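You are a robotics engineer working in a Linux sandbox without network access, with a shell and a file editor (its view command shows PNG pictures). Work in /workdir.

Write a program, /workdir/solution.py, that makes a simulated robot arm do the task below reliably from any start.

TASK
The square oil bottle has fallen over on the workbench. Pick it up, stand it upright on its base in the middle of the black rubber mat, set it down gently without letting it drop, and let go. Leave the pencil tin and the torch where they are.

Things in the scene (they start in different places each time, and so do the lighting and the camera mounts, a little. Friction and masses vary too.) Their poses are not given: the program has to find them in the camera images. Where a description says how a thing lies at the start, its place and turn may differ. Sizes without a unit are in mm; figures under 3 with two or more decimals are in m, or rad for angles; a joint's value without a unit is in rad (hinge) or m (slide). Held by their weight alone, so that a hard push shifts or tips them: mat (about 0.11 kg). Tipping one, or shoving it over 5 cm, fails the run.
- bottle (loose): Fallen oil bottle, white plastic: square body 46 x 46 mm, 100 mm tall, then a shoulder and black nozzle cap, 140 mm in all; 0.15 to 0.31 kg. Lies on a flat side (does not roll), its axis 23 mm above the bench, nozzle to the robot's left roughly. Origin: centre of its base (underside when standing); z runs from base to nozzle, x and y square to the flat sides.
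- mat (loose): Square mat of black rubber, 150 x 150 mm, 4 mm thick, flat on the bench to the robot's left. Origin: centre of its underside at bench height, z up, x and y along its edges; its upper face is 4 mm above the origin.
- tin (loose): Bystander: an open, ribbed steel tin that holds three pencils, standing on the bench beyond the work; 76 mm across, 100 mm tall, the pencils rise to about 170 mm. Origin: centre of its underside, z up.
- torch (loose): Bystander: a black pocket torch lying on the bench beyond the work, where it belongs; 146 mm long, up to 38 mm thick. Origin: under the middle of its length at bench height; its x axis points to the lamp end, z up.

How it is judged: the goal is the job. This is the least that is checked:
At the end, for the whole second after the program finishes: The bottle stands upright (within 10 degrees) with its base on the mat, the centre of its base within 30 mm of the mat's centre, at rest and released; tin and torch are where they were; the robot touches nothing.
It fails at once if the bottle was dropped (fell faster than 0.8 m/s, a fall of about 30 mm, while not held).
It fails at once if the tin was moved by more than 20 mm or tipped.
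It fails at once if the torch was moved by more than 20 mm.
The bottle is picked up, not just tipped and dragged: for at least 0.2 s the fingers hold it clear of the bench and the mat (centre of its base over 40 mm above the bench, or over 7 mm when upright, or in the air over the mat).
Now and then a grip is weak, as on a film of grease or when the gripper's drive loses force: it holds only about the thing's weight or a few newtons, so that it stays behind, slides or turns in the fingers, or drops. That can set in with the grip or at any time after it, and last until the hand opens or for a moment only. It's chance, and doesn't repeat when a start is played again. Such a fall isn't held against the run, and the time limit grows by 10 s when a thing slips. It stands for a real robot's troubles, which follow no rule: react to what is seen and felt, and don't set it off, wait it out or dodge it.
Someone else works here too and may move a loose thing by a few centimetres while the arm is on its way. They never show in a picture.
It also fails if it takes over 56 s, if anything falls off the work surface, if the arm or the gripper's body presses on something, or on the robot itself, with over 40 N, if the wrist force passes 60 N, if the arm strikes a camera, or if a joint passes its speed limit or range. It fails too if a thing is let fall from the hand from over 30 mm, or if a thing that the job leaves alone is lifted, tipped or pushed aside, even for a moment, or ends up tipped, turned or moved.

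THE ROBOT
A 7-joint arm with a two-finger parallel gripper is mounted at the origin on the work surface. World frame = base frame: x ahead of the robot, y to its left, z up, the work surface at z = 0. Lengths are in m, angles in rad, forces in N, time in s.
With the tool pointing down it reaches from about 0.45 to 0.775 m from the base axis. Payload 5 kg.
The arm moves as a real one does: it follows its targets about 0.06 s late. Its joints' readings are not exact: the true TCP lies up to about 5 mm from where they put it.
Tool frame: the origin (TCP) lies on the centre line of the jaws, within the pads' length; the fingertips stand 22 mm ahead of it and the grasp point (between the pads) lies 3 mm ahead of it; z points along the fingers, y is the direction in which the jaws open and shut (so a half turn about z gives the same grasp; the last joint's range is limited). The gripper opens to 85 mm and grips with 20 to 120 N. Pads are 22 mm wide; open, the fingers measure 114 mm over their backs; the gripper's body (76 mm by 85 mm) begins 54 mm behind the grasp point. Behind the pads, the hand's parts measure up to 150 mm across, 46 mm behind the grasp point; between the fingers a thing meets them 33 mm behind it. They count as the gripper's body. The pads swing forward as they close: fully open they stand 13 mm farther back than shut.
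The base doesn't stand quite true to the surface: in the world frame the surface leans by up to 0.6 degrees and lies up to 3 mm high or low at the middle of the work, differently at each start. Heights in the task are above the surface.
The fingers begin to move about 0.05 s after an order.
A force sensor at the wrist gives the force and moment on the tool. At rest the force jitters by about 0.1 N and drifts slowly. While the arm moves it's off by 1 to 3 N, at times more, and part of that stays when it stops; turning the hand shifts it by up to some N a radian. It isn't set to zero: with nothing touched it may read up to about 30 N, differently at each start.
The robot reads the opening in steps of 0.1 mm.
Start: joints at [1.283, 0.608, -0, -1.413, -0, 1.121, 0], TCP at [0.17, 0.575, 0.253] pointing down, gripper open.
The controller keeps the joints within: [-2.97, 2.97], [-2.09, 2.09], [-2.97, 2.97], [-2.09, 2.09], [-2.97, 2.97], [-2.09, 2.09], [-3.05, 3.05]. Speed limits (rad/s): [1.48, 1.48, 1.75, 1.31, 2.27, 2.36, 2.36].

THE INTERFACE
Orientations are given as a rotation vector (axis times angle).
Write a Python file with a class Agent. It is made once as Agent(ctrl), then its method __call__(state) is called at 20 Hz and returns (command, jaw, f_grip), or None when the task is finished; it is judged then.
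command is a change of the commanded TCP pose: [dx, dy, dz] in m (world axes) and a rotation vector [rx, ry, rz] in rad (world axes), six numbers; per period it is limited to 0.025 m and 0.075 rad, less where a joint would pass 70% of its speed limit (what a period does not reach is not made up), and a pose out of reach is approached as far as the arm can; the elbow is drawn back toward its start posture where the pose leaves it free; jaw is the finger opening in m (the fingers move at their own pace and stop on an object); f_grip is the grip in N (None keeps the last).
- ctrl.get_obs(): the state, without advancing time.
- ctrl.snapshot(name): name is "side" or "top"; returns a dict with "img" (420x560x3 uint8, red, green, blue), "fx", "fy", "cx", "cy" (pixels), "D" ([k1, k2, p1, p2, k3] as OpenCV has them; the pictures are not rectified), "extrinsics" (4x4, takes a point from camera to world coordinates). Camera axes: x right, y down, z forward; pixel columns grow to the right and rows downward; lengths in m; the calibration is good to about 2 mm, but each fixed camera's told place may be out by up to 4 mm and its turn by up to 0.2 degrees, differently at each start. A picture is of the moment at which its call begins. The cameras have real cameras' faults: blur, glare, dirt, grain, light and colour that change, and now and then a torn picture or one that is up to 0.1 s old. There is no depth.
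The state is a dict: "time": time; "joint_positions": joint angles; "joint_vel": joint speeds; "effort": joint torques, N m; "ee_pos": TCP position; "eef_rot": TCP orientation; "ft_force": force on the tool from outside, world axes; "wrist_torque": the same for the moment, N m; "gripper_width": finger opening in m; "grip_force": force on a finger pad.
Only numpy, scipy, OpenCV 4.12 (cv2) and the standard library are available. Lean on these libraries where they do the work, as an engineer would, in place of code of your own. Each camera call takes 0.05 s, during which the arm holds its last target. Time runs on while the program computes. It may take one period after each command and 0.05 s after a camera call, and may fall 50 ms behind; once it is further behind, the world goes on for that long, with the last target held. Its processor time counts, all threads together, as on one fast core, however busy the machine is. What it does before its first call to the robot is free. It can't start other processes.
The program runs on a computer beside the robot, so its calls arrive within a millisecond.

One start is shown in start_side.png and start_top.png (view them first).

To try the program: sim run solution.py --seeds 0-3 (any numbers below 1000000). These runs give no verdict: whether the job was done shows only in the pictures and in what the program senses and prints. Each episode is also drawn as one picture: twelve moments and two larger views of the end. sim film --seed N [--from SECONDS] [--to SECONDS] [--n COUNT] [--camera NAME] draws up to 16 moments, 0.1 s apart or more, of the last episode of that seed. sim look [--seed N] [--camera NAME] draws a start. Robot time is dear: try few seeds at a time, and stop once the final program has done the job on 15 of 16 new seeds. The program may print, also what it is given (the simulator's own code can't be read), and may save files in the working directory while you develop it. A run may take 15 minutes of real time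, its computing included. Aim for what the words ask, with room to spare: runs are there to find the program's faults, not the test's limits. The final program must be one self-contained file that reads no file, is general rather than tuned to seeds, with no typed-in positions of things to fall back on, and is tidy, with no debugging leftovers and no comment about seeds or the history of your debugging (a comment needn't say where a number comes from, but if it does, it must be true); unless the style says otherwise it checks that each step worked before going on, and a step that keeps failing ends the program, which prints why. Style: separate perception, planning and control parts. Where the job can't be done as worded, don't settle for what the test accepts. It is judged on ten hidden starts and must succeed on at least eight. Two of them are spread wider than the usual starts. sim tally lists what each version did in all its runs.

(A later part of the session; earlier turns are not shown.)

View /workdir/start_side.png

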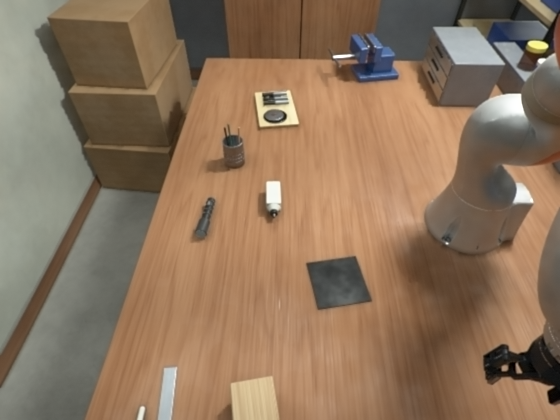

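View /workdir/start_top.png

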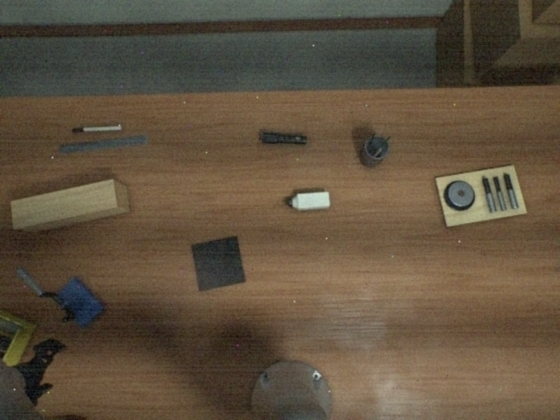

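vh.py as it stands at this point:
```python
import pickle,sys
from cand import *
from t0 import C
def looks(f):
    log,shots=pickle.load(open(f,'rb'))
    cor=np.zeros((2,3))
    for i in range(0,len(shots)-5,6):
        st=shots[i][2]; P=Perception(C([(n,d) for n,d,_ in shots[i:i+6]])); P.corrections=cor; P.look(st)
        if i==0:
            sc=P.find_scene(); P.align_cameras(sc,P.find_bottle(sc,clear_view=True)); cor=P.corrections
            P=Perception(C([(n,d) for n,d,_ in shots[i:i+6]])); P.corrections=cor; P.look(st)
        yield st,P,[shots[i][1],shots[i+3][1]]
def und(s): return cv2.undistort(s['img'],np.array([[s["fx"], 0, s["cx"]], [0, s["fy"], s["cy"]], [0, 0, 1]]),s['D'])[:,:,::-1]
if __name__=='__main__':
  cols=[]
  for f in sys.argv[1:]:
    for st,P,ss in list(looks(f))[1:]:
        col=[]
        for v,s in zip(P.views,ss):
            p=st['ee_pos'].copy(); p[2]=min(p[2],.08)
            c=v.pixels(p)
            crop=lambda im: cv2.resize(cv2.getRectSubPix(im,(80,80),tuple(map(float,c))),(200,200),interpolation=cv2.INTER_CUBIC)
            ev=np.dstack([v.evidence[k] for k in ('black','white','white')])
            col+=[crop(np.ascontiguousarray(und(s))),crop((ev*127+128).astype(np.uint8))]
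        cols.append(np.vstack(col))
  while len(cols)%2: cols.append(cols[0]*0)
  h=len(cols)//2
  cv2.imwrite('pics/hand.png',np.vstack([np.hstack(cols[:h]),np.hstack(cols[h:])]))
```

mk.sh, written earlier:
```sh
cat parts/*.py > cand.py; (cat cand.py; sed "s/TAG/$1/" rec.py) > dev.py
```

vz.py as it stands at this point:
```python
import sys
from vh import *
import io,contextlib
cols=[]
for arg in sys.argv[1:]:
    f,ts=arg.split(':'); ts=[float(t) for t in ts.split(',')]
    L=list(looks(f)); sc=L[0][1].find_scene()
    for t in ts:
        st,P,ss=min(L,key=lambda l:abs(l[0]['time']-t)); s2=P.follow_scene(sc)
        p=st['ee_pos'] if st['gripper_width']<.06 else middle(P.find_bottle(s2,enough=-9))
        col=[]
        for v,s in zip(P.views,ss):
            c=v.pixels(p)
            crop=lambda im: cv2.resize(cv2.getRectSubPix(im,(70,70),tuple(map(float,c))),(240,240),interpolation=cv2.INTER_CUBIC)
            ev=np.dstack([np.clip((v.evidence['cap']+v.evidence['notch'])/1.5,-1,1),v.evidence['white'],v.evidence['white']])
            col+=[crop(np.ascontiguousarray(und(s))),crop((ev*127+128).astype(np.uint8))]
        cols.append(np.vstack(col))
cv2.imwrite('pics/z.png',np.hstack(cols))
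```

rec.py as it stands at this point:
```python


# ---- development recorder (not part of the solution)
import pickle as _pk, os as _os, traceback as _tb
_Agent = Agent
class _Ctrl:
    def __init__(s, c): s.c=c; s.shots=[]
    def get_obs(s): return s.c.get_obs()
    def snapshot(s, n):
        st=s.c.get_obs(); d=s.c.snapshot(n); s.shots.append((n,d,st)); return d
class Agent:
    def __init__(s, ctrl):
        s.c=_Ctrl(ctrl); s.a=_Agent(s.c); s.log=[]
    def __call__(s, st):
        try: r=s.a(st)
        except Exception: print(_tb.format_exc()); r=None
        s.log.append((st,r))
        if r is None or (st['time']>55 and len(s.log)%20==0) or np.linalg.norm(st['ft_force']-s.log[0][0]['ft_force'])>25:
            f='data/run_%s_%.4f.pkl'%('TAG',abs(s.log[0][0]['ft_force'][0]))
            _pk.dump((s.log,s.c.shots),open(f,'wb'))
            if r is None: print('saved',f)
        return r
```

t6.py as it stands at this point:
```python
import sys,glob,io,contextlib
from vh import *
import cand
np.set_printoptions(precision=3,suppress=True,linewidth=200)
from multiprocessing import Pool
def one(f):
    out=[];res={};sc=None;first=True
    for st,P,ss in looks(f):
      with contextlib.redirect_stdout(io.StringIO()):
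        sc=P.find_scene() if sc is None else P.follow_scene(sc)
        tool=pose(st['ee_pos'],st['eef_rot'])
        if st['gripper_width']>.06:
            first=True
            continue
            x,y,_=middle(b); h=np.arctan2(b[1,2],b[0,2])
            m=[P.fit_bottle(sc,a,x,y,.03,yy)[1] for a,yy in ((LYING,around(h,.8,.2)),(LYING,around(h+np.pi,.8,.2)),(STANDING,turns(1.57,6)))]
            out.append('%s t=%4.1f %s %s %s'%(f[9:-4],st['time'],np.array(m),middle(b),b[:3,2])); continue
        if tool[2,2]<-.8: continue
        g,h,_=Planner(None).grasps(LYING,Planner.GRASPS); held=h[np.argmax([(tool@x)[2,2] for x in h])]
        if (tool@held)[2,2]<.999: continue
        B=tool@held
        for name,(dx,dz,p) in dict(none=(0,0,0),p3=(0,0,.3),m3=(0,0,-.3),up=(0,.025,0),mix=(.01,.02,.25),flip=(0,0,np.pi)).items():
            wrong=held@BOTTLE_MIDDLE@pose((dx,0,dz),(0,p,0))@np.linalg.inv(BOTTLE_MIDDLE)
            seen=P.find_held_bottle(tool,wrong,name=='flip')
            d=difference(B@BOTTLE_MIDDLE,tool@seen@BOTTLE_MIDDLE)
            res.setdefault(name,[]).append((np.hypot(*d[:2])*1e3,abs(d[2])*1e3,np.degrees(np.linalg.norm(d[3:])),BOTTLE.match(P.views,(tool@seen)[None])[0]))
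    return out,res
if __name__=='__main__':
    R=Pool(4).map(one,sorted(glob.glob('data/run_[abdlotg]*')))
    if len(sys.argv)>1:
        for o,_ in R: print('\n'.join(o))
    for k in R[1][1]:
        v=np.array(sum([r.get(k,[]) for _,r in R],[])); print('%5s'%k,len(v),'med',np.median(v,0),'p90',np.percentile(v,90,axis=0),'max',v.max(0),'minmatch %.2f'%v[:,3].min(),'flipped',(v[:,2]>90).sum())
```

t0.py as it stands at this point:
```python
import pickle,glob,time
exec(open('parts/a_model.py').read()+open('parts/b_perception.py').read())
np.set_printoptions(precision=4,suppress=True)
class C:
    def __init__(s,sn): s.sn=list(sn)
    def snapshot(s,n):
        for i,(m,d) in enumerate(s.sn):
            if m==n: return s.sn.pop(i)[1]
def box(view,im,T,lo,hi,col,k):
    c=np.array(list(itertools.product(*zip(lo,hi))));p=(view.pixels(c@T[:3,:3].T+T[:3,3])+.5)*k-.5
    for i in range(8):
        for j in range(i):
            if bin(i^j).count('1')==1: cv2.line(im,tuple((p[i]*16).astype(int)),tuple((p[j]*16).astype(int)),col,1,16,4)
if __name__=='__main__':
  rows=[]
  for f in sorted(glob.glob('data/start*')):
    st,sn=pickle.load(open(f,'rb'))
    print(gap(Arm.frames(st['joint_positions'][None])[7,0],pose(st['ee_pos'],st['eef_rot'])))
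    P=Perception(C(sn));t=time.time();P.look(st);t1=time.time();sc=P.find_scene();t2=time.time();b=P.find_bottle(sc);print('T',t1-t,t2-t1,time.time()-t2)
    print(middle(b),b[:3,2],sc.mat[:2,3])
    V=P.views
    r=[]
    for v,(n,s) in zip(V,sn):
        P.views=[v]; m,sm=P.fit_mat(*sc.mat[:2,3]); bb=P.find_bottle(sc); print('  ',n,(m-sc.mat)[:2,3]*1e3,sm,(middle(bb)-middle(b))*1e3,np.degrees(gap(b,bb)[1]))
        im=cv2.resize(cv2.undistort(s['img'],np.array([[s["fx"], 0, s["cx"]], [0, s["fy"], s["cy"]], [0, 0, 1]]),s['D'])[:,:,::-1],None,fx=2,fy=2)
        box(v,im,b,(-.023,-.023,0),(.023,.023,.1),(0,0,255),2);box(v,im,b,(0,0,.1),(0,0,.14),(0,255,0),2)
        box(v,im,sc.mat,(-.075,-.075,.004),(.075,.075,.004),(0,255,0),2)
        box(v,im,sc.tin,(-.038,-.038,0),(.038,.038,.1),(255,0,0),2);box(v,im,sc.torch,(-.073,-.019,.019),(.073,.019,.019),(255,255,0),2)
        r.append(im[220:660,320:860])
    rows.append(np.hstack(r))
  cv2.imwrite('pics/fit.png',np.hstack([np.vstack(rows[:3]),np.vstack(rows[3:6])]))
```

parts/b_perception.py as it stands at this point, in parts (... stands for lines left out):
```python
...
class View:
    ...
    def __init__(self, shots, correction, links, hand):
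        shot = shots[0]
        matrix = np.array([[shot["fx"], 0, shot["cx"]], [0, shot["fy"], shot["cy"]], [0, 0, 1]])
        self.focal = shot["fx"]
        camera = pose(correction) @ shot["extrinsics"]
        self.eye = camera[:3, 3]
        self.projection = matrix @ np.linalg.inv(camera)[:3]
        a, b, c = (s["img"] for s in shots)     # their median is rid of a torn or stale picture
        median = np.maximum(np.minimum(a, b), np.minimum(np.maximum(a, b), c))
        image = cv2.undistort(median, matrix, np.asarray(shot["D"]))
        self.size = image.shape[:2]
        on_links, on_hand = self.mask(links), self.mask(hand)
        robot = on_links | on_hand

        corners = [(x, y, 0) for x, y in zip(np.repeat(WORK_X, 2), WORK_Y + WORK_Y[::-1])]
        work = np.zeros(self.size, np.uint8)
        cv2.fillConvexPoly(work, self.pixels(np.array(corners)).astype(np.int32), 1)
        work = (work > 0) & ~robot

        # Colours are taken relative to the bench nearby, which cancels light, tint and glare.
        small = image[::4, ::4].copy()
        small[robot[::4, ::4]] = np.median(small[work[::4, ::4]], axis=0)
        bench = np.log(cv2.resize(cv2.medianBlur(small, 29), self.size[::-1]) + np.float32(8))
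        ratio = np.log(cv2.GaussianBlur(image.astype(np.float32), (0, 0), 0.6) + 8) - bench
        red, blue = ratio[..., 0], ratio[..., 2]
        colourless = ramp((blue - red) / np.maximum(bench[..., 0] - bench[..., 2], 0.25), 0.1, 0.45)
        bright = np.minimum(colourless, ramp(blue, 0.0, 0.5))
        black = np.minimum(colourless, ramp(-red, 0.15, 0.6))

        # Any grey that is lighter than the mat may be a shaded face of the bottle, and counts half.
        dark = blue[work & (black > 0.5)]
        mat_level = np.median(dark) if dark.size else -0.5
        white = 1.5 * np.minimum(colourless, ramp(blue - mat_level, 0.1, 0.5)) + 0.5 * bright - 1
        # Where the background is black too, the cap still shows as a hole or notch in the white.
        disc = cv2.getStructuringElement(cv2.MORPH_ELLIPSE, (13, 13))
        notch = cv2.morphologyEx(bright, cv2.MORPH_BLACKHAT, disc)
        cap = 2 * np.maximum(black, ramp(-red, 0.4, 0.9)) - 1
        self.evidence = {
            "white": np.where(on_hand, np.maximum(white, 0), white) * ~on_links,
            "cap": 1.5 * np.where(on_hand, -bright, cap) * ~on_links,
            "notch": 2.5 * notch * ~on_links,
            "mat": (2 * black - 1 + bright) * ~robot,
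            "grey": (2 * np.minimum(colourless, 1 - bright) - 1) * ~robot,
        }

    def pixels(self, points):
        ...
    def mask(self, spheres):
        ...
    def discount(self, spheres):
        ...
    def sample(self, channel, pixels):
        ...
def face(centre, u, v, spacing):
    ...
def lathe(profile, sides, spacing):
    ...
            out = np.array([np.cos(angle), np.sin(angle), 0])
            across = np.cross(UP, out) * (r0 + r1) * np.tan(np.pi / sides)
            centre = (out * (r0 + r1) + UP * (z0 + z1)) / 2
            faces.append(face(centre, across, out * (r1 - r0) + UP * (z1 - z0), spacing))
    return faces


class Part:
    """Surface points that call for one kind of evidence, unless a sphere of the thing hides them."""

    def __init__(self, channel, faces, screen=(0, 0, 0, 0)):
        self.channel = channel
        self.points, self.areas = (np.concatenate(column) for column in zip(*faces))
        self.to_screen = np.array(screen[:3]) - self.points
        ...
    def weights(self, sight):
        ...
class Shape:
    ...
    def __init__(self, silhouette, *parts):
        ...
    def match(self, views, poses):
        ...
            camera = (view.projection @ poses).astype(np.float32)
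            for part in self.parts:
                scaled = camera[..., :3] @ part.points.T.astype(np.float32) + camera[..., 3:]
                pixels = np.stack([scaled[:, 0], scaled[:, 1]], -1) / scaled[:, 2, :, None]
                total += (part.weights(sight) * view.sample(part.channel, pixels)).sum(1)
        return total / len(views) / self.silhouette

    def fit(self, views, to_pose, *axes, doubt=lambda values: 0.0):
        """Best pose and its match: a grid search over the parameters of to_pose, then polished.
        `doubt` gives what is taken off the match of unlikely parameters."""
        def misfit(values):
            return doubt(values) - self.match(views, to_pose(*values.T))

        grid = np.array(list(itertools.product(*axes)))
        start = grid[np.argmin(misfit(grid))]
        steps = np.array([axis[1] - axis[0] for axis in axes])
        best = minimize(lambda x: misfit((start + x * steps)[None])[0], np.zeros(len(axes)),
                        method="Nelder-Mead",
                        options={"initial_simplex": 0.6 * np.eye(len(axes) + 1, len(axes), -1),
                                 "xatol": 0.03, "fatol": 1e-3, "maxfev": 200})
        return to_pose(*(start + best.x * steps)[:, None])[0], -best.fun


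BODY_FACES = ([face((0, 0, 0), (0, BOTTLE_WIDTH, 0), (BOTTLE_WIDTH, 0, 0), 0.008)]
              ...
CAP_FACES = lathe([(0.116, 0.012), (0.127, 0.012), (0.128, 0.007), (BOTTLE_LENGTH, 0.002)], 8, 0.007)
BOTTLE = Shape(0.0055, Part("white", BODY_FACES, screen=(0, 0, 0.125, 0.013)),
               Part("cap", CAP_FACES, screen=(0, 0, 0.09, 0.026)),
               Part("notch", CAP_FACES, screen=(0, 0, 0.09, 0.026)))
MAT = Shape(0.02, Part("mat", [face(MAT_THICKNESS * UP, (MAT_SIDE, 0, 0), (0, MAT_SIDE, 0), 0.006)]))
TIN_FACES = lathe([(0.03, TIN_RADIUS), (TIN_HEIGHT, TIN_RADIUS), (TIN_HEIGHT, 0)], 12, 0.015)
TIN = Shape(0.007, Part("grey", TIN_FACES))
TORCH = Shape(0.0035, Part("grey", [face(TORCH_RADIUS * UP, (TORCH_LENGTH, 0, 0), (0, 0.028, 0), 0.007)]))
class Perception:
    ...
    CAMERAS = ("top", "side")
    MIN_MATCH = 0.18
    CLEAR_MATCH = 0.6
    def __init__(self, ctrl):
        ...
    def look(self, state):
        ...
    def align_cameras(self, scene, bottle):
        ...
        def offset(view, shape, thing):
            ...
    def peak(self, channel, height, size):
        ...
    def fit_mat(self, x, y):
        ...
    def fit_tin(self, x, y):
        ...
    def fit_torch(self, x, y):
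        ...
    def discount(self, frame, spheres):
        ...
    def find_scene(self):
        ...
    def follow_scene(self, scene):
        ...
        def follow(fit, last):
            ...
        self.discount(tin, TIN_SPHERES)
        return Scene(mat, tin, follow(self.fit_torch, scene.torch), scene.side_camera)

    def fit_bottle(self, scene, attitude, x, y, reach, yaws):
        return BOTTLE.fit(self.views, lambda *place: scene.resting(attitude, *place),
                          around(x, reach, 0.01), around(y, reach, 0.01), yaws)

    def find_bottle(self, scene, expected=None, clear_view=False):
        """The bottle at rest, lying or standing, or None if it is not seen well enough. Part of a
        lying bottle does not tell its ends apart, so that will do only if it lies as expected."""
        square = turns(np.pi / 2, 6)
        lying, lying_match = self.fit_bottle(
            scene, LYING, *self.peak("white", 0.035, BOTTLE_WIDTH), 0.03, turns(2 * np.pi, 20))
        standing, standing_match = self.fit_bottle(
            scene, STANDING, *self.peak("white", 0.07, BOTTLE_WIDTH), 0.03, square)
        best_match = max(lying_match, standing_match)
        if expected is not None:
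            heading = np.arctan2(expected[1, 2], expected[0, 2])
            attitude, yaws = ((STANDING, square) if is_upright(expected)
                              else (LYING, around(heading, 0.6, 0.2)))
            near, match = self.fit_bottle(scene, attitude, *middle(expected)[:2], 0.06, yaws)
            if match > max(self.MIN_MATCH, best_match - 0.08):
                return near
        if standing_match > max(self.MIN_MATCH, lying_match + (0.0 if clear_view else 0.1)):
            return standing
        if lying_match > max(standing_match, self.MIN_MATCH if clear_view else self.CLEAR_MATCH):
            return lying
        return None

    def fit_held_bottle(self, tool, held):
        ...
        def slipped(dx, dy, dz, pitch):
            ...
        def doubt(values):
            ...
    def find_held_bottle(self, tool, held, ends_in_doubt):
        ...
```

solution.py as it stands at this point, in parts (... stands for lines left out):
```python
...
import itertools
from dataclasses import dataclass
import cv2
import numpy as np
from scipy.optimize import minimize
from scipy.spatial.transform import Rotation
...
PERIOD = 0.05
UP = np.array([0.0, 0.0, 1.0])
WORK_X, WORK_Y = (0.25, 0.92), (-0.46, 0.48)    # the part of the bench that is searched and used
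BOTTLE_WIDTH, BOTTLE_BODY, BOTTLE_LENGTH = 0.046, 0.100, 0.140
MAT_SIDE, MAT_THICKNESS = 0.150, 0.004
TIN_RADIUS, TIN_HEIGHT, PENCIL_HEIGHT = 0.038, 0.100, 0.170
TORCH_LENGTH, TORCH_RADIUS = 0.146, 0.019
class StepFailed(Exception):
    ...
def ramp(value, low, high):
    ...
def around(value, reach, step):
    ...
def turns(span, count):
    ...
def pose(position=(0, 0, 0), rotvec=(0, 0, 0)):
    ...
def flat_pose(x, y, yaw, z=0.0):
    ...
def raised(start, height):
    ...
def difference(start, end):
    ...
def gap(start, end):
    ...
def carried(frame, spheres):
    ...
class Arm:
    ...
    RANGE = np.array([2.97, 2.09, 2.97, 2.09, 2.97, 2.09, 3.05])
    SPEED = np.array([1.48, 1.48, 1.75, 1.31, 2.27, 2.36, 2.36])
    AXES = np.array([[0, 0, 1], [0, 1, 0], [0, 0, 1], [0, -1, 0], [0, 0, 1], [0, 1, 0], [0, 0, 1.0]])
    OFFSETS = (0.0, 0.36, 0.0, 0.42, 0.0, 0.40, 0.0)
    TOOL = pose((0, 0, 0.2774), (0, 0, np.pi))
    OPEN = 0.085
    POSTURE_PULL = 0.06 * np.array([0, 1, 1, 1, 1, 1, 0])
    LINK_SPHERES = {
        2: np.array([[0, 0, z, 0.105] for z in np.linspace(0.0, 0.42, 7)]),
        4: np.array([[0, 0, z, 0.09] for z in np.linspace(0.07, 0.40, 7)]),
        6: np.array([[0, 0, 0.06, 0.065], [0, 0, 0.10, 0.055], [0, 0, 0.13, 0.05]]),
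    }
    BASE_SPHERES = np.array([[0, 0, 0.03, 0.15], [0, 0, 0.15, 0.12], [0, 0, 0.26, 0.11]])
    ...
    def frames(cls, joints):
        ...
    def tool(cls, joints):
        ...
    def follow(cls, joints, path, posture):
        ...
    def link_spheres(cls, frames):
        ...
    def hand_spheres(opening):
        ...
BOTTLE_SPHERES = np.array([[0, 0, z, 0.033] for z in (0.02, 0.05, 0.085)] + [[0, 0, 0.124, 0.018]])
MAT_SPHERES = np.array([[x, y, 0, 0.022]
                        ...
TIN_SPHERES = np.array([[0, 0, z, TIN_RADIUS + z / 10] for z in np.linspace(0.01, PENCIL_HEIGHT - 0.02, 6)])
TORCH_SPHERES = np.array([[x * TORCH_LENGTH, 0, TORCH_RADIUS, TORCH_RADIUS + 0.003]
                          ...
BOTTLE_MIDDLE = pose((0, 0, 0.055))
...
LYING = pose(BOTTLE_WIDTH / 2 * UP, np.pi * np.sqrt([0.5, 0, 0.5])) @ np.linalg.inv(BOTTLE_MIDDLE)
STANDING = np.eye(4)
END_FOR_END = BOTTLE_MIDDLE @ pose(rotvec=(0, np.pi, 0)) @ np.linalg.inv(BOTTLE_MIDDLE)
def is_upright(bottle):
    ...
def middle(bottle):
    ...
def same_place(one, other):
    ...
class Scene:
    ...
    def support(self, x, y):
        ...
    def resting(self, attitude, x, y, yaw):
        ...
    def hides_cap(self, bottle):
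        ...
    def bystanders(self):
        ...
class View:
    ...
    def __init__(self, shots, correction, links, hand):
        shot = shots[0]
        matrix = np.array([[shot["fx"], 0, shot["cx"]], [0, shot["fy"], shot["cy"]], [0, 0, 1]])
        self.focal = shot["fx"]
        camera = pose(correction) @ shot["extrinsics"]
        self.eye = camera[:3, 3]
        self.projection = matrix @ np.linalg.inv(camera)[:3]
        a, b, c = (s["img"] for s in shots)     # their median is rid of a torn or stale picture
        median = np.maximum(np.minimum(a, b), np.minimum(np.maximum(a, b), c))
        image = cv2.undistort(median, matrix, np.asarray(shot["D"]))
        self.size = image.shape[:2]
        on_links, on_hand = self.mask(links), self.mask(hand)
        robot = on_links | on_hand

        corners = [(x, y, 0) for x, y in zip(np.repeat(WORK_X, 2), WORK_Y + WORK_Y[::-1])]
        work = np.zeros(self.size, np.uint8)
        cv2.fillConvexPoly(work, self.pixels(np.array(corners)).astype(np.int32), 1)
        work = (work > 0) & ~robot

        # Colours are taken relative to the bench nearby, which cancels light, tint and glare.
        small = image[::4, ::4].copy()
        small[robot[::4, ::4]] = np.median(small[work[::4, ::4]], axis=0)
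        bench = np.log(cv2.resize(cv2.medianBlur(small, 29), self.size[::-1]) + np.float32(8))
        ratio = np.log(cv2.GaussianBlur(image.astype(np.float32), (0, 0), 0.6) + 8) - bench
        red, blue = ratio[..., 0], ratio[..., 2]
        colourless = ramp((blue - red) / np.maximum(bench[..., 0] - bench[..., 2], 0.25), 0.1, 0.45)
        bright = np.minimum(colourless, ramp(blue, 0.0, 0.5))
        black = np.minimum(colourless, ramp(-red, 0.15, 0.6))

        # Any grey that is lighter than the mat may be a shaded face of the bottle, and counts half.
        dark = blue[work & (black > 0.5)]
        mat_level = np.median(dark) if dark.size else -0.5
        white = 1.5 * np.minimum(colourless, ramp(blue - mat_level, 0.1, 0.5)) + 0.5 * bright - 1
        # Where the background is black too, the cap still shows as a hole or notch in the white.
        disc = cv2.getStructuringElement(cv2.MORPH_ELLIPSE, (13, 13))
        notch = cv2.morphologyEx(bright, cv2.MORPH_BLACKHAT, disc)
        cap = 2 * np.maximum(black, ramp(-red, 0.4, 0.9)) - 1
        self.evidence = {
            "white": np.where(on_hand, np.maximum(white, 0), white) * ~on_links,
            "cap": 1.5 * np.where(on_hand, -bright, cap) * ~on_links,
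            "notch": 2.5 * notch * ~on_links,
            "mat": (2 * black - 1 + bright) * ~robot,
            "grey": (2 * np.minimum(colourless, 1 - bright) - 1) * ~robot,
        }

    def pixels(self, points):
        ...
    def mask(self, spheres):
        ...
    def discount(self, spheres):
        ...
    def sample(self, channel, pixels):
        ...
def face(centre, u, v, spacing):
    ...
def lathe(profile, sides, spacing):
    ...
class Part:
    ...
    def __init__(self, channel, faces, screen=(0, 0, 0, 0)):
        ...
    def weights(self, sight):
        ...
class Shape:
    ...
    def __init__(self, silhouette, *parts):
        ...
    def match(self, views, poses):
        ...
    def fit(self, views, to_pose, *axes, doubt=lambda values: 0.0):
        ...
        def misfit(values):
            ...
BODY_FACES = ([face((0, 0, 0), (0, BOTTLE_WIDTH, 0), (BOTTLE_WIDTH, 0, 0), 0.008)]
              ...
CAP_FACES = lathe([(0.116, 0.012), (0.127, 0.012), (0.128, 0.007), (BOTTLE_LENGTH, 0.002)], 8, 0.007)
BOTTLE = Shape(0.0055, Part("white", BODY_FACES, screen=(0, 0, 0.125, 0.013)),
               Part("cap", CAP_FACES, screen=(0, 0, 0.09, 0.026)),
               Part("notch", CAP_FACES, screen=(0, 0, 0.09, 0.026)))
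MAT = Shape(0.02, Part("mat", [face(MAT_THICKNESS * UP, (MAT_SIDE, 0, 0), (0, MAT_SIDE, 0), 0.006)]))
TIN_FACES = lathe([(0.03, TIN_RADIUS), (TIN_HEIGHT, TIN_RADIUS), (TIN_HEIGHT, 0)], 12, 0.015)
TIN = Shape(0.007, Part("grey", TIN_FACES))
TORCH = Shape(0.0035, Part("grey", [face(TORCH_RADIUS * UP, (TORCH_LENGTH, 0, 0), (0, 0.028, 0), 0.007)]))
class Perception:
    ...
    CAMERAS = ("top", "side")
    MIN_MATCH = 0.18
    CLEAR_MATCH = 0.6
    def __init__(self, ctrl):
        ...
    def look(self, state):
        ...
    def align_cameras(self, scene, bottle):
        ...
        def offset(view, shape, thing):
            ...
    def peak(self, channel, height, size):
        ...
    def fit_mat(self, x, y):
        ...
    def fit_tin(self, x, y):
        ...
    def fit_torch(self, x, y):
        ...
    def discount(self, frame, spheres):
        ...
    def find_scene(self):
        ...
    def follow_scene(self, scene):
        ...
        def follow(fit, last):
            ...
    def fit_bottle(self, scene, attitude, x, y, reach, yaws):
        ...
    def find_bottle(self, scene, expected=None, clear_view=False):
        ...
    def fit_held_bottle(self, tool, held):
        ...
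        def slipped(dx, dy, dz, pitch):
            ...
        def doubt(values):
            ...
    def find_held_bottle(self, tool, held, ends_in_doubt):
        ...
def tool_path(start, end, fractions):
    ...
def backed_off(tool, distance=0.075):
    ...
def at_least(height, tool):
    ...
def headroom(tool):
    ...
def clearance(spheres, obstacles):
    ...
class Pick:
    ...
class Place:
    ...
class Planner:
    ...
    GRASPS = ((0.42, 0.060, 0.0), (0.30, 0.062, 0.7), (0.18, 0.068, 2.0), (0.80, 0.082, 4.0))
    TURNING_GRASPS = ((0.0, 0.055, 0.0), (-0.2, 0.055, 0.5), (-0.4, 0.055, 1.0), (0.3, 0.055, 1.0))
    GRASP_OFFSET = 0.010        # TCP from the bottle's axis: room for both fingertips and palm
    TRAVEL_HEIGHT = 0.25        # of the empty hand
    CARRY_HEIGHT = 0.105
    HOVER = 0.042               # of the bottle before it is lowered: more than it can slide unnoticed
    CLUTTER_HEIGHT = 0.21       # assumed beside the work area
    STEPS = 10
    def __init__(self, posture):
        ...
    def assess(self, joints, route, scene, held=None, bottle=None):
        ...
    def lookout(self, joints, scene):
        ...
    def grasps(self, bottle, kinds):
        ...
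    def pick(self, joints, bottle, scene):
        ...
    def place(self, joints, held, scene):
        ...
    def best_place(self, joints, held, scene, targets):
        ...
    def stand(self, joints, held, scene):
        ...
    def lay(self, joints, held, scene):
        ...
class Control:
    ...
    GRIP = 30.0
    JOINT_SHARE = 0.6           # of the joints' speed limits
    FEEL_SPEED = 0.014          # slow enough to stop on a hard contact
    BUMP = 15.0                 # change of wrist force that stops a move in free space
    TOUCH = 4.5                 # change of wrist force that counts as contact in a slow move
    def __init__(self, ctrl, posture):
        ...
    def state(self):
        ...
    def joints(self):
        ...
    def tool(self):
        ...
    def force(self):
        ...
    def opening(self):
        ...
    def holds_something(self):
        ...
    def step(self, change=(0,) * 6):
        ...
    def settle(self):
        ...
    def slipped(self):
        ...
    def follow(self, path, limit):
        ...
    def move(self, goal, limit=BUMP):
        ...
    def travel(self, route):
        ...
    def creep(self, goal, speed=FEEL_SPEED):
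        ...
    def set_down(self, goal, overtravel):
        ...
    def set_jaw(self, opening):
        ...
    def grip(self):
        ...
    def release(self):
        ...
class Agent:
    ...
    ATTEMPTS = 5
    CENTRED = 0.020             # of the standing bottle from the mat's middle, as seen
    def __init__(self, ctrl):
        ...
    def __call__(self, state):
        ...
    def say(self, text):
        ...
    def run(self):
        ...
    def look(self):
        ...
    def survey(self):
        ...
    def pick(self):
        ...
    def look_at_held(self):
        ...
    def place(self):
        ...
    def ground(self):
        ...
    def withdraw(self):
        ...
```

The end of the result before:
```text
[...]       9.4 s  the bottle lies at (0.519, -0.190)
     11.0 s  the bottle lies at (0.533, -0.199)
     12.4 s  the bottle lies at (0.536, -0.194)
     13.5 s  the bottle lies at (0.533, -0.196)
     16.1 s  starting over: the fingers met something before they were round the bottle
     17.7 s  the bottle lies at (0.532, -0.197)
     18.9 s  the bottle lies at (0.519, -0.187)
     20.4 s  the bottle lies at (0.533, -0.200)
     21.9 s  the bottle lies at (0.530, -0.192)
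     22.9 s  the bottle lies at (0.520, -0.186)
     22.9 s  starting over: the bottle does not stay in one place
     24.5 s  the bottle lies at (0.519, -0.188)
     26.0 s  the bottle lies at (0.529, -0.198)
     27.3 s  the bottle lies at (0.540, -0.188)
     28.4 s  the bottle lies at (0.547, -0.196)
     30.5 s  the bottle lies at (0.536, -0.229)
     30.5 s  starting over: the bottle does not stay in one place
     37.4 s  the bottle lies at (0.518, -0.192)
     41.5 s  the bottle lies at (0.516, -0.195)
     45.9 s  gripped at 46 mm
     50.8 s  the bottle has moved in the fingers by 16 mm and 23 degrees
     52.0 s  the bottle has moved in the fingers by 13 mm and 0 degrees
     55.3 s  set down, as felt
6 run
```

```bash
cd /workdir; sed "s/if r is None or/if st['time']>8.5: r=None\n        if r is None or/" dev.py > dev_short.py; sim run dev_short.py --seeds 205 | tail -12; cat > t9.py <<'E'
import sys,glob
from vh import *
from t0 import box
np.set_printoptions(precision=3,suppress=True,linewidth=200)
L=list(looks(sys.argv[1])); sc=L[0][1].find_scene(); b=None; cols=[]
for st,P,ss in L[:6]:
    P.follow_scene(sc); b=P.find_bottle(sc,b,True)
    print(middle(b),b[:3,2],[BOTTLE.match([v],b[None]) for v in P.views],P.corrections.ravel())
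    r=[]
    for v,s in zip(P.views,ss):
        c=v.pixels(middle(b)).astype(int)
        ev=(np.dstack([np.clip((v.evidence['cap']+v.evidence['notch'])/1.5,-1,1),v.evidence['white'],v.evidence['white']])*127+128).astype(np.uint8)
        for im in (und(s),ev):
            im=cv2.resize(np.ascontiguousarray(im),None,fx=4,fy=4,interpolation=0)
            box(v,im,b,(-.023,-.023,0),(.023,.023,.1),(0,0,255),4);box(v,im,b,(0,0,.116),(0,0,.14),(0,0,255),4)
            r.append(im[c[1]*4-150:c[1]*4+150,c[0]*4-150:c[0]*4+150])
    cols.append(np.vstack(r))
cv2.imwrite('pics/z.png',np.hstack(cols))
E
python3 t9.py data/run_h_*
```

View /workdir/pics/z.png

```text
seed 205: ran (9.82 s, 1.32 s of it while the program computed)
  peaks (forces smoothed over 0.04 s; joint_speed as a share of its limit): {'wrist_N': 3.5, 'joint_speed': 0.42}; upsets: ['bottle was moved 21 mm at 2.9 s']
  printed:
      0.3 s  the bottle lies at (0.520, -0.169)
      4.1 s  the bottle lies at (0.519, -0.191)
      5.3 s  the bottle lies at (0.528, -0.202)
      6.7 s  the bottle lies at (0.538, -0.192)
      7.8 s  the bottle lies at (0.531, -0.194)
      7.8 s  starting over: the bottle does not stay in one place
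    saved data/run_h_6.6477.pkl
seed 205 drawn, picture: /workdir/pics/film_38_205.png
1 run
[ 0.521 -0.169  0.023] [0.412 0.911 0.   ] [array([1.05]), array([0.805])] [ 0.     0.001  0.    -0.    -0.001  0.   ]
[ 0.519 -0.191  0.023] [0.399 0.917 0.   ] [array([0.424]), array([0.718])] [ 0.     0.001  0.    -0.    -0.001  0.   ]
[ 0.529 -0.198  0.023] [0.711 0.703 0.   ] [array([0.14]), array([0.772])] [ 0.     0.001  0.    -0.    -0.001  0.   ]
[ 0.538 -0.193  0.023] [0.855 0.519 0.   ] [array([0.]), array([0.762])] [ 0.     0.001  0.    -0.    -0.001  0.   ]
[ 0.531 -0.194  0.023] [0.772 0.636 0.   ] [array([0.]), array([0.683])] [ 0.     0.001  0.    -0.    -0.001  0.   ]
```

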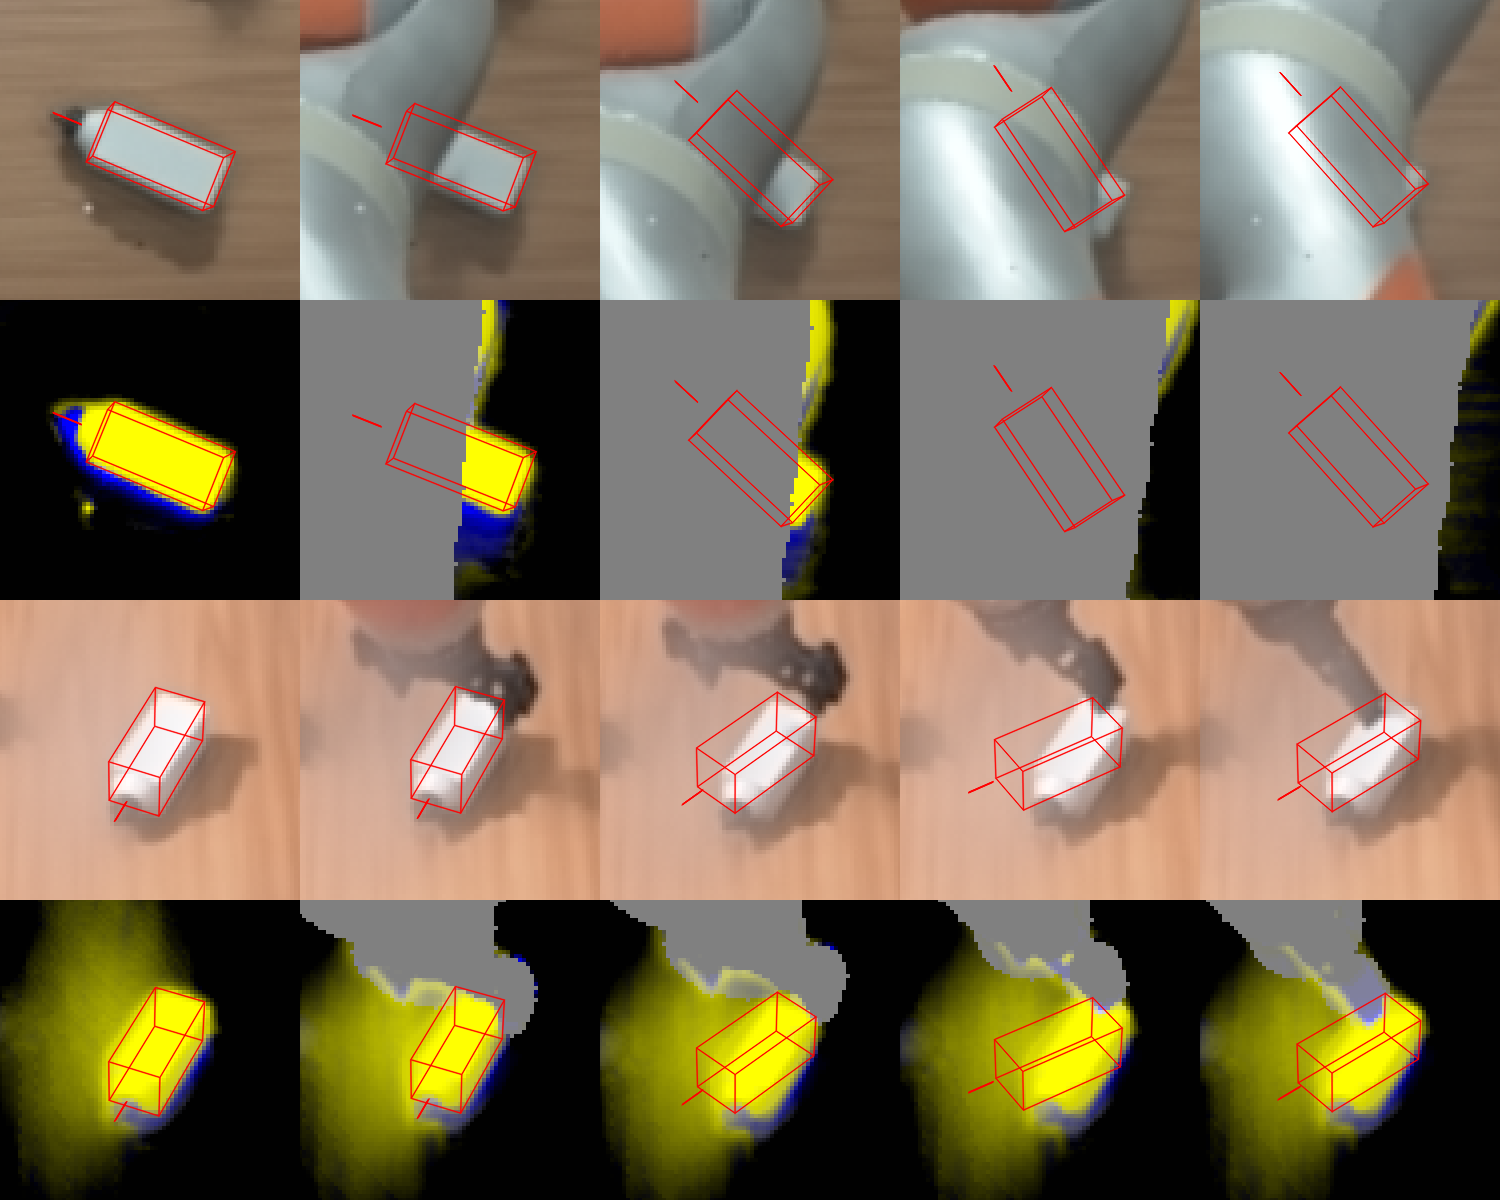

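```bash
cd /workdir; cp -r parts parts_h; cat > t10.py <<'E'
# partial-view and in-hand accuracy on recorded pictures, with and without a synthetic lens smudge near the bottle
import sys,glob,pickle
from cand import *
from t0 import C
from multiprocessing import Pool
np.set_printoptions(precision=2,suppress=True,linewidth=200)
def smudge(img,c,rng):
    y,x=np.mgrid[:420,:560]; a=np.exp(-((x-c[0])**2+(y-c[1])**2)/2/c[2]**2)[...,None]
    f=img.astype(np.float32); f=f+(cv2.GaussianBlur(f,(0,0),1.5)-f)*a*.7
    return (f+(min(255,1.35*np.percentile(f.mean(2),70))-f)*a*c[3]).astype(np.uint8)
def one(arg):
    f,k=arg; log,shots=pickle.load(open(f,'rb')); rng=np.random.default_rng(k+len(shots))
    res={}; add=lambda n,v:res.setdefault(n,[]).append(v)
    def get(i,cor,at=None):
        sh=[(n,d) for n,d,_ in shots[i:i+6]]
        if k and at is not None:
            cam=0 if k==3 else 1; c=[*(V[cam].pixels(at)+rng.normal(0,10,2)),rng.uniform(14,28),rng.uniform(.35,.6)]
            sh=[(n,dict(d,img=smudge(d['img'],c,rng)) if n==('top','side')[cam] else d) for n,d in sh]
        P=Perception(C(sh)); P.corrections=cor; P.look(shots[i][2]); return P
    P=get(0,np.zeros((2,3))); sc=P.find_scene(); b=P.find_bottle(sc,clear_view=True); P.align_cameras(sc,b); cor=P.corrections; V=P.views
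    tag='smudge ' if k else 'clean '
    if k:
        Q=get(0,np.zeros((2,3)),middle(b)); s2=Q.find_scene(); b2=Q.find_bottle(s2,clear_view=True); d=gap(b@BOTTLE_MIDDLE,b2@BOTTLE_MIDDLE); add(tag+'first',(d[0]*1e3,0,np.degrees(d[1]),BOTTLE.match(Q.views,b2[None])[0]))
    else: add('clean first',(0,0,0,BOTTLE.match(V,b[None])[0]))
    # truth for the re-look: the bottle as gripped (across the jaws and yaw), along the axis from the clean fit
    idx=range(6,len(shots)-5,6); gripped=False; ref=None
    for i in idx:
        st=shots[i][2]; tool=pose(st['ee_pos'],st['eef_rot'])
        if st['gripper_width']>.06 and not gripped and tool[2,3]>.09:
            if ref is None:
                Q=get(i,cor); Q.follow_scene(sc); ref=Q.find_bottle(sc,b)
                if gap(ref@BOTTLE_MIDDLE,b@BOTTLE_MIDDLE)[0]<.008: ref=b
            Q=get(i,cor,middle(ref)); Q.follow_scene(sc)
            for name,e in (('relook',ref),('moved',flat_pose(*(.02*np.array([np.cos(a:=rng.uniform(0,6.3)),np.sin(a)])),0.)@ref@BOTTLE_MIDDLE@pose(rotvec=(rng.uniform(-.15,.15),0,0))@np.linalg.inv(BOTTLE_MIDDLE))):
                s=Q.find_bottle(sc,e)
                if s is None: add(tag+name,(99,0,0,0)); continue
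                d=gap(ref@BOTTLE_MIDDLE,s@BOTTLE_MIDDLE); add(tag+name,(d[0]*1e3,0,np.degrees(d[1]),BOTTLE.match(Q.views,s[None])[0]))
        if st['gripper_width']<.06:
            gripped=True
            g,h,_=Planner(None).grasps(LYING,Planner.GRASPS); held=h[np.argmax([(tool@x)[2,2] for x in h])]; B=tool@held
            if B[2,2]<.999: continue
            Q=get(i,cor,middle(B)); Q.follow_scene(sc)
            for name,(dx,dz,p) in dict(none=(0,0,0),pitch=(0,0,rng.choice([-.3,.3])),slid=(0,.025,0)).items():
                seen=Q.find_held_bottle(tool,held@BOTTLE_MIDDLE@pose((dx,0,dz),(0,p,0))@np.linalg.inv(BOTTLE_MIDDLE),False)
                d=difference(B@BOTTLE_MIDDLE,tool@seen@BOTTLE_MIDDLE)
                add(tag+'held '+name,(np.hypot(*d[:2])*1e3,abs(d[2])*1e3,np.degrees(np.linalg.norm(d[3:])),BOTTLE.match(Q.views,(tool@seen)[None])[0]))
    if gripped and st['gripper_width']>.06:
        e=sc.resting(STANDING,*sc.mat[:2,3],0.); Q=get(i,cor,middle(e)); Q.follow_scene(sc); s=Q.find_bottle(sc,e)
        add(tag+'end',(99,0,0,0) if s is None else (np.hypot(*(s-e)[:2,3])*1e3,0,90*(not is_upright(s)),BOTTLE.match(Q.views,s[None])[0]))
    return res
if __name__=='__main__':
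    fs=[f for f in sorted(glob.glob('data/run_*')) if '_c_' not in f and 'a_1.71' not in f]
    R=Pool(4).map(one,[(f,k) for f in fs for k in range(4)])
    for k in sorted({k for r in R for k in r}):
        v=np.array(sum([r.get(k,[]) for r in R],[])); print('%18s %3d'%(k,len(v)),'med',np.median(v,0),'p90',np.percentile(v,90,axis=0)[:3],'max',v.max(0)[:3],'minmatch %.2f'%v[:,3].min())
E
export OMP_NUM_THREADS=1; python3 t10.py
python3 - <<'E'
p='parts/b_perception.py'; s=open(p).read()
s=s.replace('''        # Where the background is black too''','''        # A patch of it that is broader than the bottle is glare, or a smudge on the lens.
        haze = cv2.morphologyEx(cv2.blur(white, (5, 5)), cv2.MORPH_OPEN, np.ones((27, 27)))
        haze = np.clip(haze, -1, 0.5)
        white = np.maximum(2 * (white - haze) / (1 - haze) - 1, -1)
        # Where the background is black too''')
s=s.replace('''* ~robot,
        }
''','''* ~robot,
            "slope": np.dstack([cv2.Sobel(tone, -1, *axis, scale=1 / 8) * ~robot
                                for tone in (red, blue) for axis in ((1, 0), (0, 1))]),
        }
''')
a=s.index('class Part:'); b=s.index('    def fit(self, views')
s=s[:a]+'''def project(camera, points):
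    """Pixels (n, points, 2) of a thing's points through a stack of projection matrices."""
    scaled = camera[..., :3] @ points.T.astype(np.float32) + camera[..., 3:]
    return np.stack([scaled[:, 0], scaled[:, 1]], -1) / scaled[:, 2, :, None]


class Surface:
    """Faces that call for one kind of evidence, unless a sphere of the thing screens them."""

    def __init__(self, channel, faces, screen=(0, 0, 0, 0)):
        self.channel = channel
        self.points, self.areas = (np.concatenate(column) for column in zip(*faces))
        self.to_screen = np.array(screen[:3]) - self.points
        self.hidden_from = np.sqrt(np.maximum((self.to_screen ** 2).sum(1) - screen[3] ** 2, 0))

    def score(self, view, camera, sight):
        """Evidence times area shown, for stacks of projections and unit lines of sight."""
        shown = np.maximum(sight @ self.areas.T, 0) * (sight @ self.to_screen.T <= self.hidden_from)
        return (shown * view.sample(self.channel, project(camera, self.points))).sum(1)


class Outline:
    """The side and base edges of the bottle's body. Those on its outline call for a change of
    tone across them, of either sign, which holds in shade and haze too."""

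    WIDTH = 0.008           # an edge weighs as much as a strip of surface this wide
    SPACING = 0.008

    def __init__(self):
        sides = np.array([[1.0, 0, 0], [0, 1, 0], [-1, 0, 0], [0, -1, 0]])
        rows = []
        for one, other in zip(sides, np.roll(sides, 1, 0)):
            rows += [((one + other) * BOTTLE_WIDTH / 2 + z * UP, UP, one, other)
                     for z in np.arange(0.005, BOTTLE_BODY, self.SPACING)]
            rows += [(one * BOTTLE_WIDTH / 2 + s * other, other, one, -UP)
                     for s in around(0.0, 0.016, self.SPACING)]
        self.points, self.directions, self.one, self.other = (np.array(column) for column in zip(*rows))

    def score(self, view, camera, sight):
        pixels = project(camera, self.points)
        along = project(camera, self.points + self.SPACING * self.directions) - pixels
        length = np.linalg.norm(along, axis=-1) + 1e-6
        slopes = view.sample("slope", pixels)
        across = abs(slopes[..., 0::2] * along[..., 1:] - slopes[..., 1::2] * along[..., :1]).max(-1) / length
        on_outline = (sight @ self.one.T > 0) != (sight @ self.other.T > 0)
        shown = on_outline * self.SPACING * np.sqrt(np.maximum(1 - (sight @ self.directions.T) ** 2, 0))
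        return self.WIDTH * (shown * across / (across + 0.06)).sum(1)


class Shape:
    """A thing's looks, as surfaces and outlines to be matched against views."""

    def __init__(self, silhouette, *parts):
        self.silhouette = silhouette    # the area that the thing typically shows
        self.parts = parts

    def match(self, views, poses):
        """Evidence for the thing at each of a stack of poses, from about -1 to 1."""
        total = 0.0
        for view in views:
            sight = np.einsum("na,nab->nb", view.eye - poses[:, :3, 3], poses[:, :3, :3])
            sight /= np.linalg.norm(sight, axis=1, keepdims=True)
            camera = (view.projection @ poses).astype(np.float32)
            total += sum(part.score(view, camera, sight) for part in self.parts)
        return total / len(views) / self.silhouette

'''+s[b:]
s=s.replace('Part("','Surface("').replace("BOTTLE = Shape(0.0055, Surface","BOTTLE = Shape(0.0055, Outline(),\n               Surface")
s=s.replace('''    def find_bottle(''','''    def refit_bottle(self, scene, expected):
        """The bottle near where it is expected; the pictures have to make a case for any change."""
        attitude, turn = (STANDING, around(0.0, 0.8, 0.2)) if is_upright(expected) else (LYING, around(0.0, 0.6, 0.2))
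        heading = expected[:3, 0 if is_upright(expected) else 2]
        x, y, yaw = *middle(expected)[:2], np.arctan2(heading[1], heading[0])
        shift = around(0.0, 0.06, 0.01)
        return BOTTLE.fit(self.views, lambda dx, dy, dyaw: scene.resting(attitude, x + dx, y + dy, yaw + dyaw),
                          shift, shift, turn, doubt=lambda values: abs(values) @ (1.0, 1.0, 0.1))

    def find_bottle(''')
a=s.index("            heading = np.arctan2(expected[1, 2]"); b=s.index("            if match > max(self.MIN_MATCH, best_match")
s=s[:a]+"            near, match = self.refit_bottle(scene, expected)\n"+s[b:]
s=s.replace("best_match - 0.08","best_match - 0.12")
open(p,'w').write(s)
E
sh mk.sh i; echo NEW; python3 t10.py; python3 t9.py data/run_h_*
```

```text
         clean end  16 med [2.79 0.   0.   0.52] p90 [6.82 0.   0.  ] max [9.2 0.  0. ] minmatch 0.41
       clean first  17 med [0.   0.   0.   0.95] p90 [0. 0. 0.] max [0. 0. 0.] minmatch 0.63
   clean held none  42 med [3.64 1.52 1.48 0.53] p90 [7.38 6.96 3.12] max [10.3   8.7   3.47] minmatch 0.30
  clean held pitch  42 med [4.14 2.56 2.28 0.53] p90 [7.96 8.05 6.04] max [10.73 13.1   9.64] minmatch 0.30
   clean held slid  42 med [3.08 6.7  0.75 0.53] p90 [ 7.55 17.55  3.36] max [10.8  21.98  7.43] minmatch 0.30
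       clean moved  31 med [1.17 0.   0.8  0.59] p90 [5.07 0.   6.13] max [20.27  0.   36.7 ] minmatch 0.34
      clean relook  31 med [1.09 0.   0.51 0.59] p90 [4.89 0.   5.53] max [19.77  0.   35.64] minmatch 0.35
        smudge end  48 med [2.78 0.   0.   0.49] p90 [7.14 0.   0.  ] max [9.48 0.   0.  ] minmatch 0.34
      smudge first  51 med [1.32 0.   0.91 0.92] p90 [  3.96   0.   172.75] max [  8.78   0.   175.52] minmatch 0.59
  smudge held none 126 med [3.66 3.12 0.89 0.52] p90 [6.07 8.04 3.23] max [10.93 13.93 45.13] minmatch 0.28
 smudge held pitch 126 med [4.09 3.74 2.33 0.52] p90 [8.34 9.29 6.99] max [16.54 18.63 37.57] minmatch 0.28
  smudge held slid 126 med [3.75 9.1  1.14 0.52] p90 [ 8.63 20.57  5.49] max [14.57 24.64 44.31] minmatch 0.32
      smudge moved  93 med [2.99 0.   3.34 0.62] p90 [29.14  0.   82.15] max [ 46.56   0.   149.54] minmatch 0.34
     smudge relook  93 med [2.83 0.   2.75 0.63] p90 [30.83  0.   85.44] max [ 48.66   0.   154.6 ] minmatch 0.35
NEW
         clean end  16 med [2.49 0.   0.   0.68] p90 [6.39 0.   0.  ] max [8.74 0.   0.  ] minmatch 0.59
       clean first  17 med [0.   0.   0.   1.19] p90 [0. 0. 0.] max [0. 0. 0.] minmatch 0.85
   clean held none  42 med [3.54 3.82 0.71 0.61] p90 [6.44 8.23 3.03] max [11.36 11.35  3.64] minmatch 0.31
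  clean held pitch  42 med [3.55 3.6  1.36 0.61] p90 [5.79 8.74 3.34] max [10.91 18.36  8.77] minmatch 0.31
   clean held slid  42 med [3.69 7.2  0.7  0.61] p90 [ 5.73 14.67  3.37] max [11.04 20.91  6.66] minmatch 0.31
       clean moved  31 med [1.31 0.   0.74 0.72] p90 [3.08 0.   3.04] max [6.21 0.   5.49] minmatch 0.38
      clean relook  31 med [0.54 0.   0.1  0.72] p90 [2.29 0.   1.01] max [5.95 0.   4.55] minmatch 0.38
        smudge end  48 med [2.53 0.   0.   0.62] p90 [6.65 0.   0.  ] max [9.27 0.   0.  ] minmatch 0.48
      smudge first  51 med [0.56 0.   0.4  1.13] p90 [1.91 0.   1.14] max [  3.03   0.   176.53] minmatch 0.78
  smudge held none 126 med [3.62 4.48 0.87 0.58] p90 [6.97 9.49 3.38] max [11.58 13.09 36.81] minmatch 0.24
 smudge held pitch 126 med [3.85 4.12 1.7  0.58] p90 [ 8.04 10.54  5.58] max [17.17 34.07 36.7 ] minmatch 0.24
  smudge held slid 126 med [4.27 9.46 1.13 0.58] p90 [ 9.08 17.76  5.52] max [14.35 22.95 34.2 ] minmatch 0.24
      smudge moved  93 med [1.38 0.   0.8  0.68] p90 [3.56 0.   4.08] max [11.73  0.    7.5 ] minmatch 0.29
     smudge relook  93 med [0.65 0.   0.23 0.68] p90 [2.8  0.   2.36] max [5.84 0.   5.54] minmatch 0.29
[ 0.52  -0.168  0.023] [0.426 0.905 0.   ] [array([1.321]), array([0.931])] [-0.     0.001  0.     0.    -0.001  0.   ]
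[ 0.517 -0.189  0.023] [0.424 0.906 0.   ] [array([0.572]), array([0.731])] [-0.     0.001  0.     0.    -0.001  0.   ]
[ 0.517 -0.19   0.023] [0.424 0.906 0.   ] [array([0.216]), array([0.817])] [-0.     0.001  0.     0.    -0.001  0.   ]
[ 0.517 -0.188  0.023] [0.424 0.906 0.   ] [array([0.]), array([0.819])] [-0.     0.001  0.     0.    -0.001  0.   ]
[ 0.517 -0.188  0.023] [0.419 0.908 0.   ] [array([0.]), array([0.775])] [-0.     0.001  0.     0.    -0.001  0.   ]
```

```bash
cd /workdir; cat > t11.py <<'E'
from t10 import *
def one(f):
    log,shots=pickle.load(open(f,'rb')); rng=np.random.default_rng(len(shots)); out=[]
    def get(sh):
        P=Perception(C(sh)); P.look(shots[0][2]); return P
    sh=[(n,d) for n,d,_ in shots[:6]]; P=get(sh); sc=P.find_scene(); b=P.find_bottle(sc,clear_view=True); V=P.views
    x,y,_=middle(b); h=np.arctan2(b[1,2],b[0,2])
    for k in range(9):
        cam=k%2; c=[*(V[cam].pixels(middle(b))+rng.normal(0,10,2)),rng.uniform(14,28),rng.uniform(.35,.6)*(k>0)]
        Q=get([(n,dict(d,img=smudge(d['img'],c,rng)) if n==('top','side')[cam] and k else d) for n,d in sh]); s2=Q.find_scene()
        out.append(Q.fit_bottle(s2,LYING,x,y,.03,around(h,.2,.1))[1]-Q.fit_bottle(s2,LYING,x,y,.03,around(h+np.pi,.2,.1))[1])
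    return out
if __name__=='__main__':
    fs=list({f.split('_')[-1]:f for f in sorted(glob.glob('data/run_*'))}.values())
    R=np.array(Pool(4).map(one,fs)); print('clean',np.sort(R[:,0])[:6],'side',np.sort(R[:,1::2].ravel())[:8],'top',np.sort(R[:,2::2].ravel())[:10])
E
export OMP_NUM_THREADS=1; python3 t11.py
for v in "0.15, 0.45" "0.1, 0.35"; do cat parts/*.py | sed "s/        cap = 2 \* np.maximum(black, ramp(-red, 0.4, 0.9)) - 1/        spot = cv2.morphologyEx(red, cv2.MORPH_BLACKHAT, disc); cap = 2 * np.maximum(np.maximum(black, np.minimum(colourless,ramp(spot, $v))), ramp(-red, 0.4, 0.9)) - 1/" > cand.py; echo $v; python3 t11.py; done
cat parts/*.py | sed 's/"cap": 1.5 \*/"cap": 2.5 */' > cand.py; python3 t11.py
cat parts/*.py | sed "s/        cap = 2 \* np.maximum(black, ramp(-red, 0.4, 0.9)) - 1/        spot = cv2.morphologyEx(red, cv2.MORPH_BLACKHAT, disc); cap = 2 * np.maximum(np.maximum(black, np.minimum(colourless,ramp(spot, 0.1,0.35))), ramp(-red, 0.4, 0.9)) - 1/"| sed 's/"cap": 1.5 \*/"cap": 2.2 */' > cand.py; python3 t11.py; python3 t10.py
```

```text
clean [0.08 0.1  0.1  0.14 0.15 0.16] side [0.02 0.05 0.05 0.05 0.05 0.06 0.07 0.07] top [0.03 0.04 0.05 0.05 0.05 0.06 0.06 0.06 0.06 0.06]
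0.15, 0.45
clean [0.08 0.11 0.12 0.14 0.16 0.17] side [0.04 0.06 0.07 0.07 0.07 0.07 0.08 0.08] top [0.04 0.06 0.06 0.07 0.07 0.07 0.07 0.08 0.08 0.08]
0.1, 0.35
clean [0.07 0.11 0.14 0.15 0.16 0.17] side [0.06 0.07 0.08 0.08 0.08 0.09 0.09 0.09] top [0.06 0.08 0.08 0.08 0.09 0.09 0.09 0.09 0.09 0.09]
clean [0.14 0.15 0.18 0.2  0.23 0.24] side [0.04 0.08 0.08 0.08 0.1  0.1  0.1  0.1 ] top [0.03 0.07 0.08 0.08 0.09 0.09 0.1  0.1  0.11 0.11]
clean [0.12 0.16 0.18 0.19 0.22 0.23] side [0.09 0.09 0.11 0.11 0.12 0.12 0.13 0.13] top [0.08 0.11 0.11 0.11 0.12 0.13 0.13 0.14 0.14 0.14]
         clean end  16 med [2.71 0.   0.   0.7 ] p90 [5.76 0.   0.  ] max [8.78 0.   0.  ] minmatch 0.61
       clean first  17 med [0.   0.   0.   1.24] p90 [0. 0. 0.] max [0. 0. 0.] minmatch 0.90
   clean held none  42 med [3.51 3.4  0.76 0.62] p90 [6.89 8.64 2.93] max [10.5  15.2   5.58] minmatch 0.35
  clean held pitch  42 med [3.81 3.79 1.32 0.62] p90 [6.06 8.25 3.09] max [10.97 14.77  6.56] minmatch 0.35
   clean held slid  42 med [3.78 7.37 0.7  0.62] p90 [ 6.46 15.76  3.19] max [11.24 22.46  7.96] minmatch 0.35
       clean moved  31 med [1.08 0.   0.62 0.75] p90 [3.31 0.   3.  ] max [6.46 0.   6.13] minmatch 0.40
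      clean relook  31 med [0.59 0.   0.09 0.75] p90 [2.75 0.   1.78] max [5.88 0.   5.84] minmatch 0.41
        smudge end  48 med [2.51 0.   0.   0.65] p90 [6.96 0.   0.  ] max [9.06 0.   0.  ] minmatch 0.55
      smudge first  51 med [0.88 0.   0.47 1.19] p90 [1.56 0.   2.08] max [  4.99   0.   177.07] minmatch 0.83
  smudge held none 126 med [3.57 4.69 0.72 0.59] p90 [7.18 9.49 3.2 ] max [11.06 14.41  6.04] minmatch 0.27
 smudge held pitch 126 med [4.01 4.66 1.62 0.59] p90 [ 8.53 10.53  5.62] max [13.93 30.87 36.62] minmatch 0.27
  smudge held slid 126 med [4.2  8.9  0.87 0.59] p90 [ 7.76 18.21  5.25] max [14.7  22.93  8.08] minmatch 0.27
      smudge moved  93 med [1.53 0.   0.97 0.71] p90 [3.48 0.   3.86] max [99.    0.    7.51] minmatch 0.00
     smudge relook  93 med [0.83 0.   0.33 0.71] p90 [3.31 0.   2.56] max [99.    0.    6.22] minmatch 0.00
```

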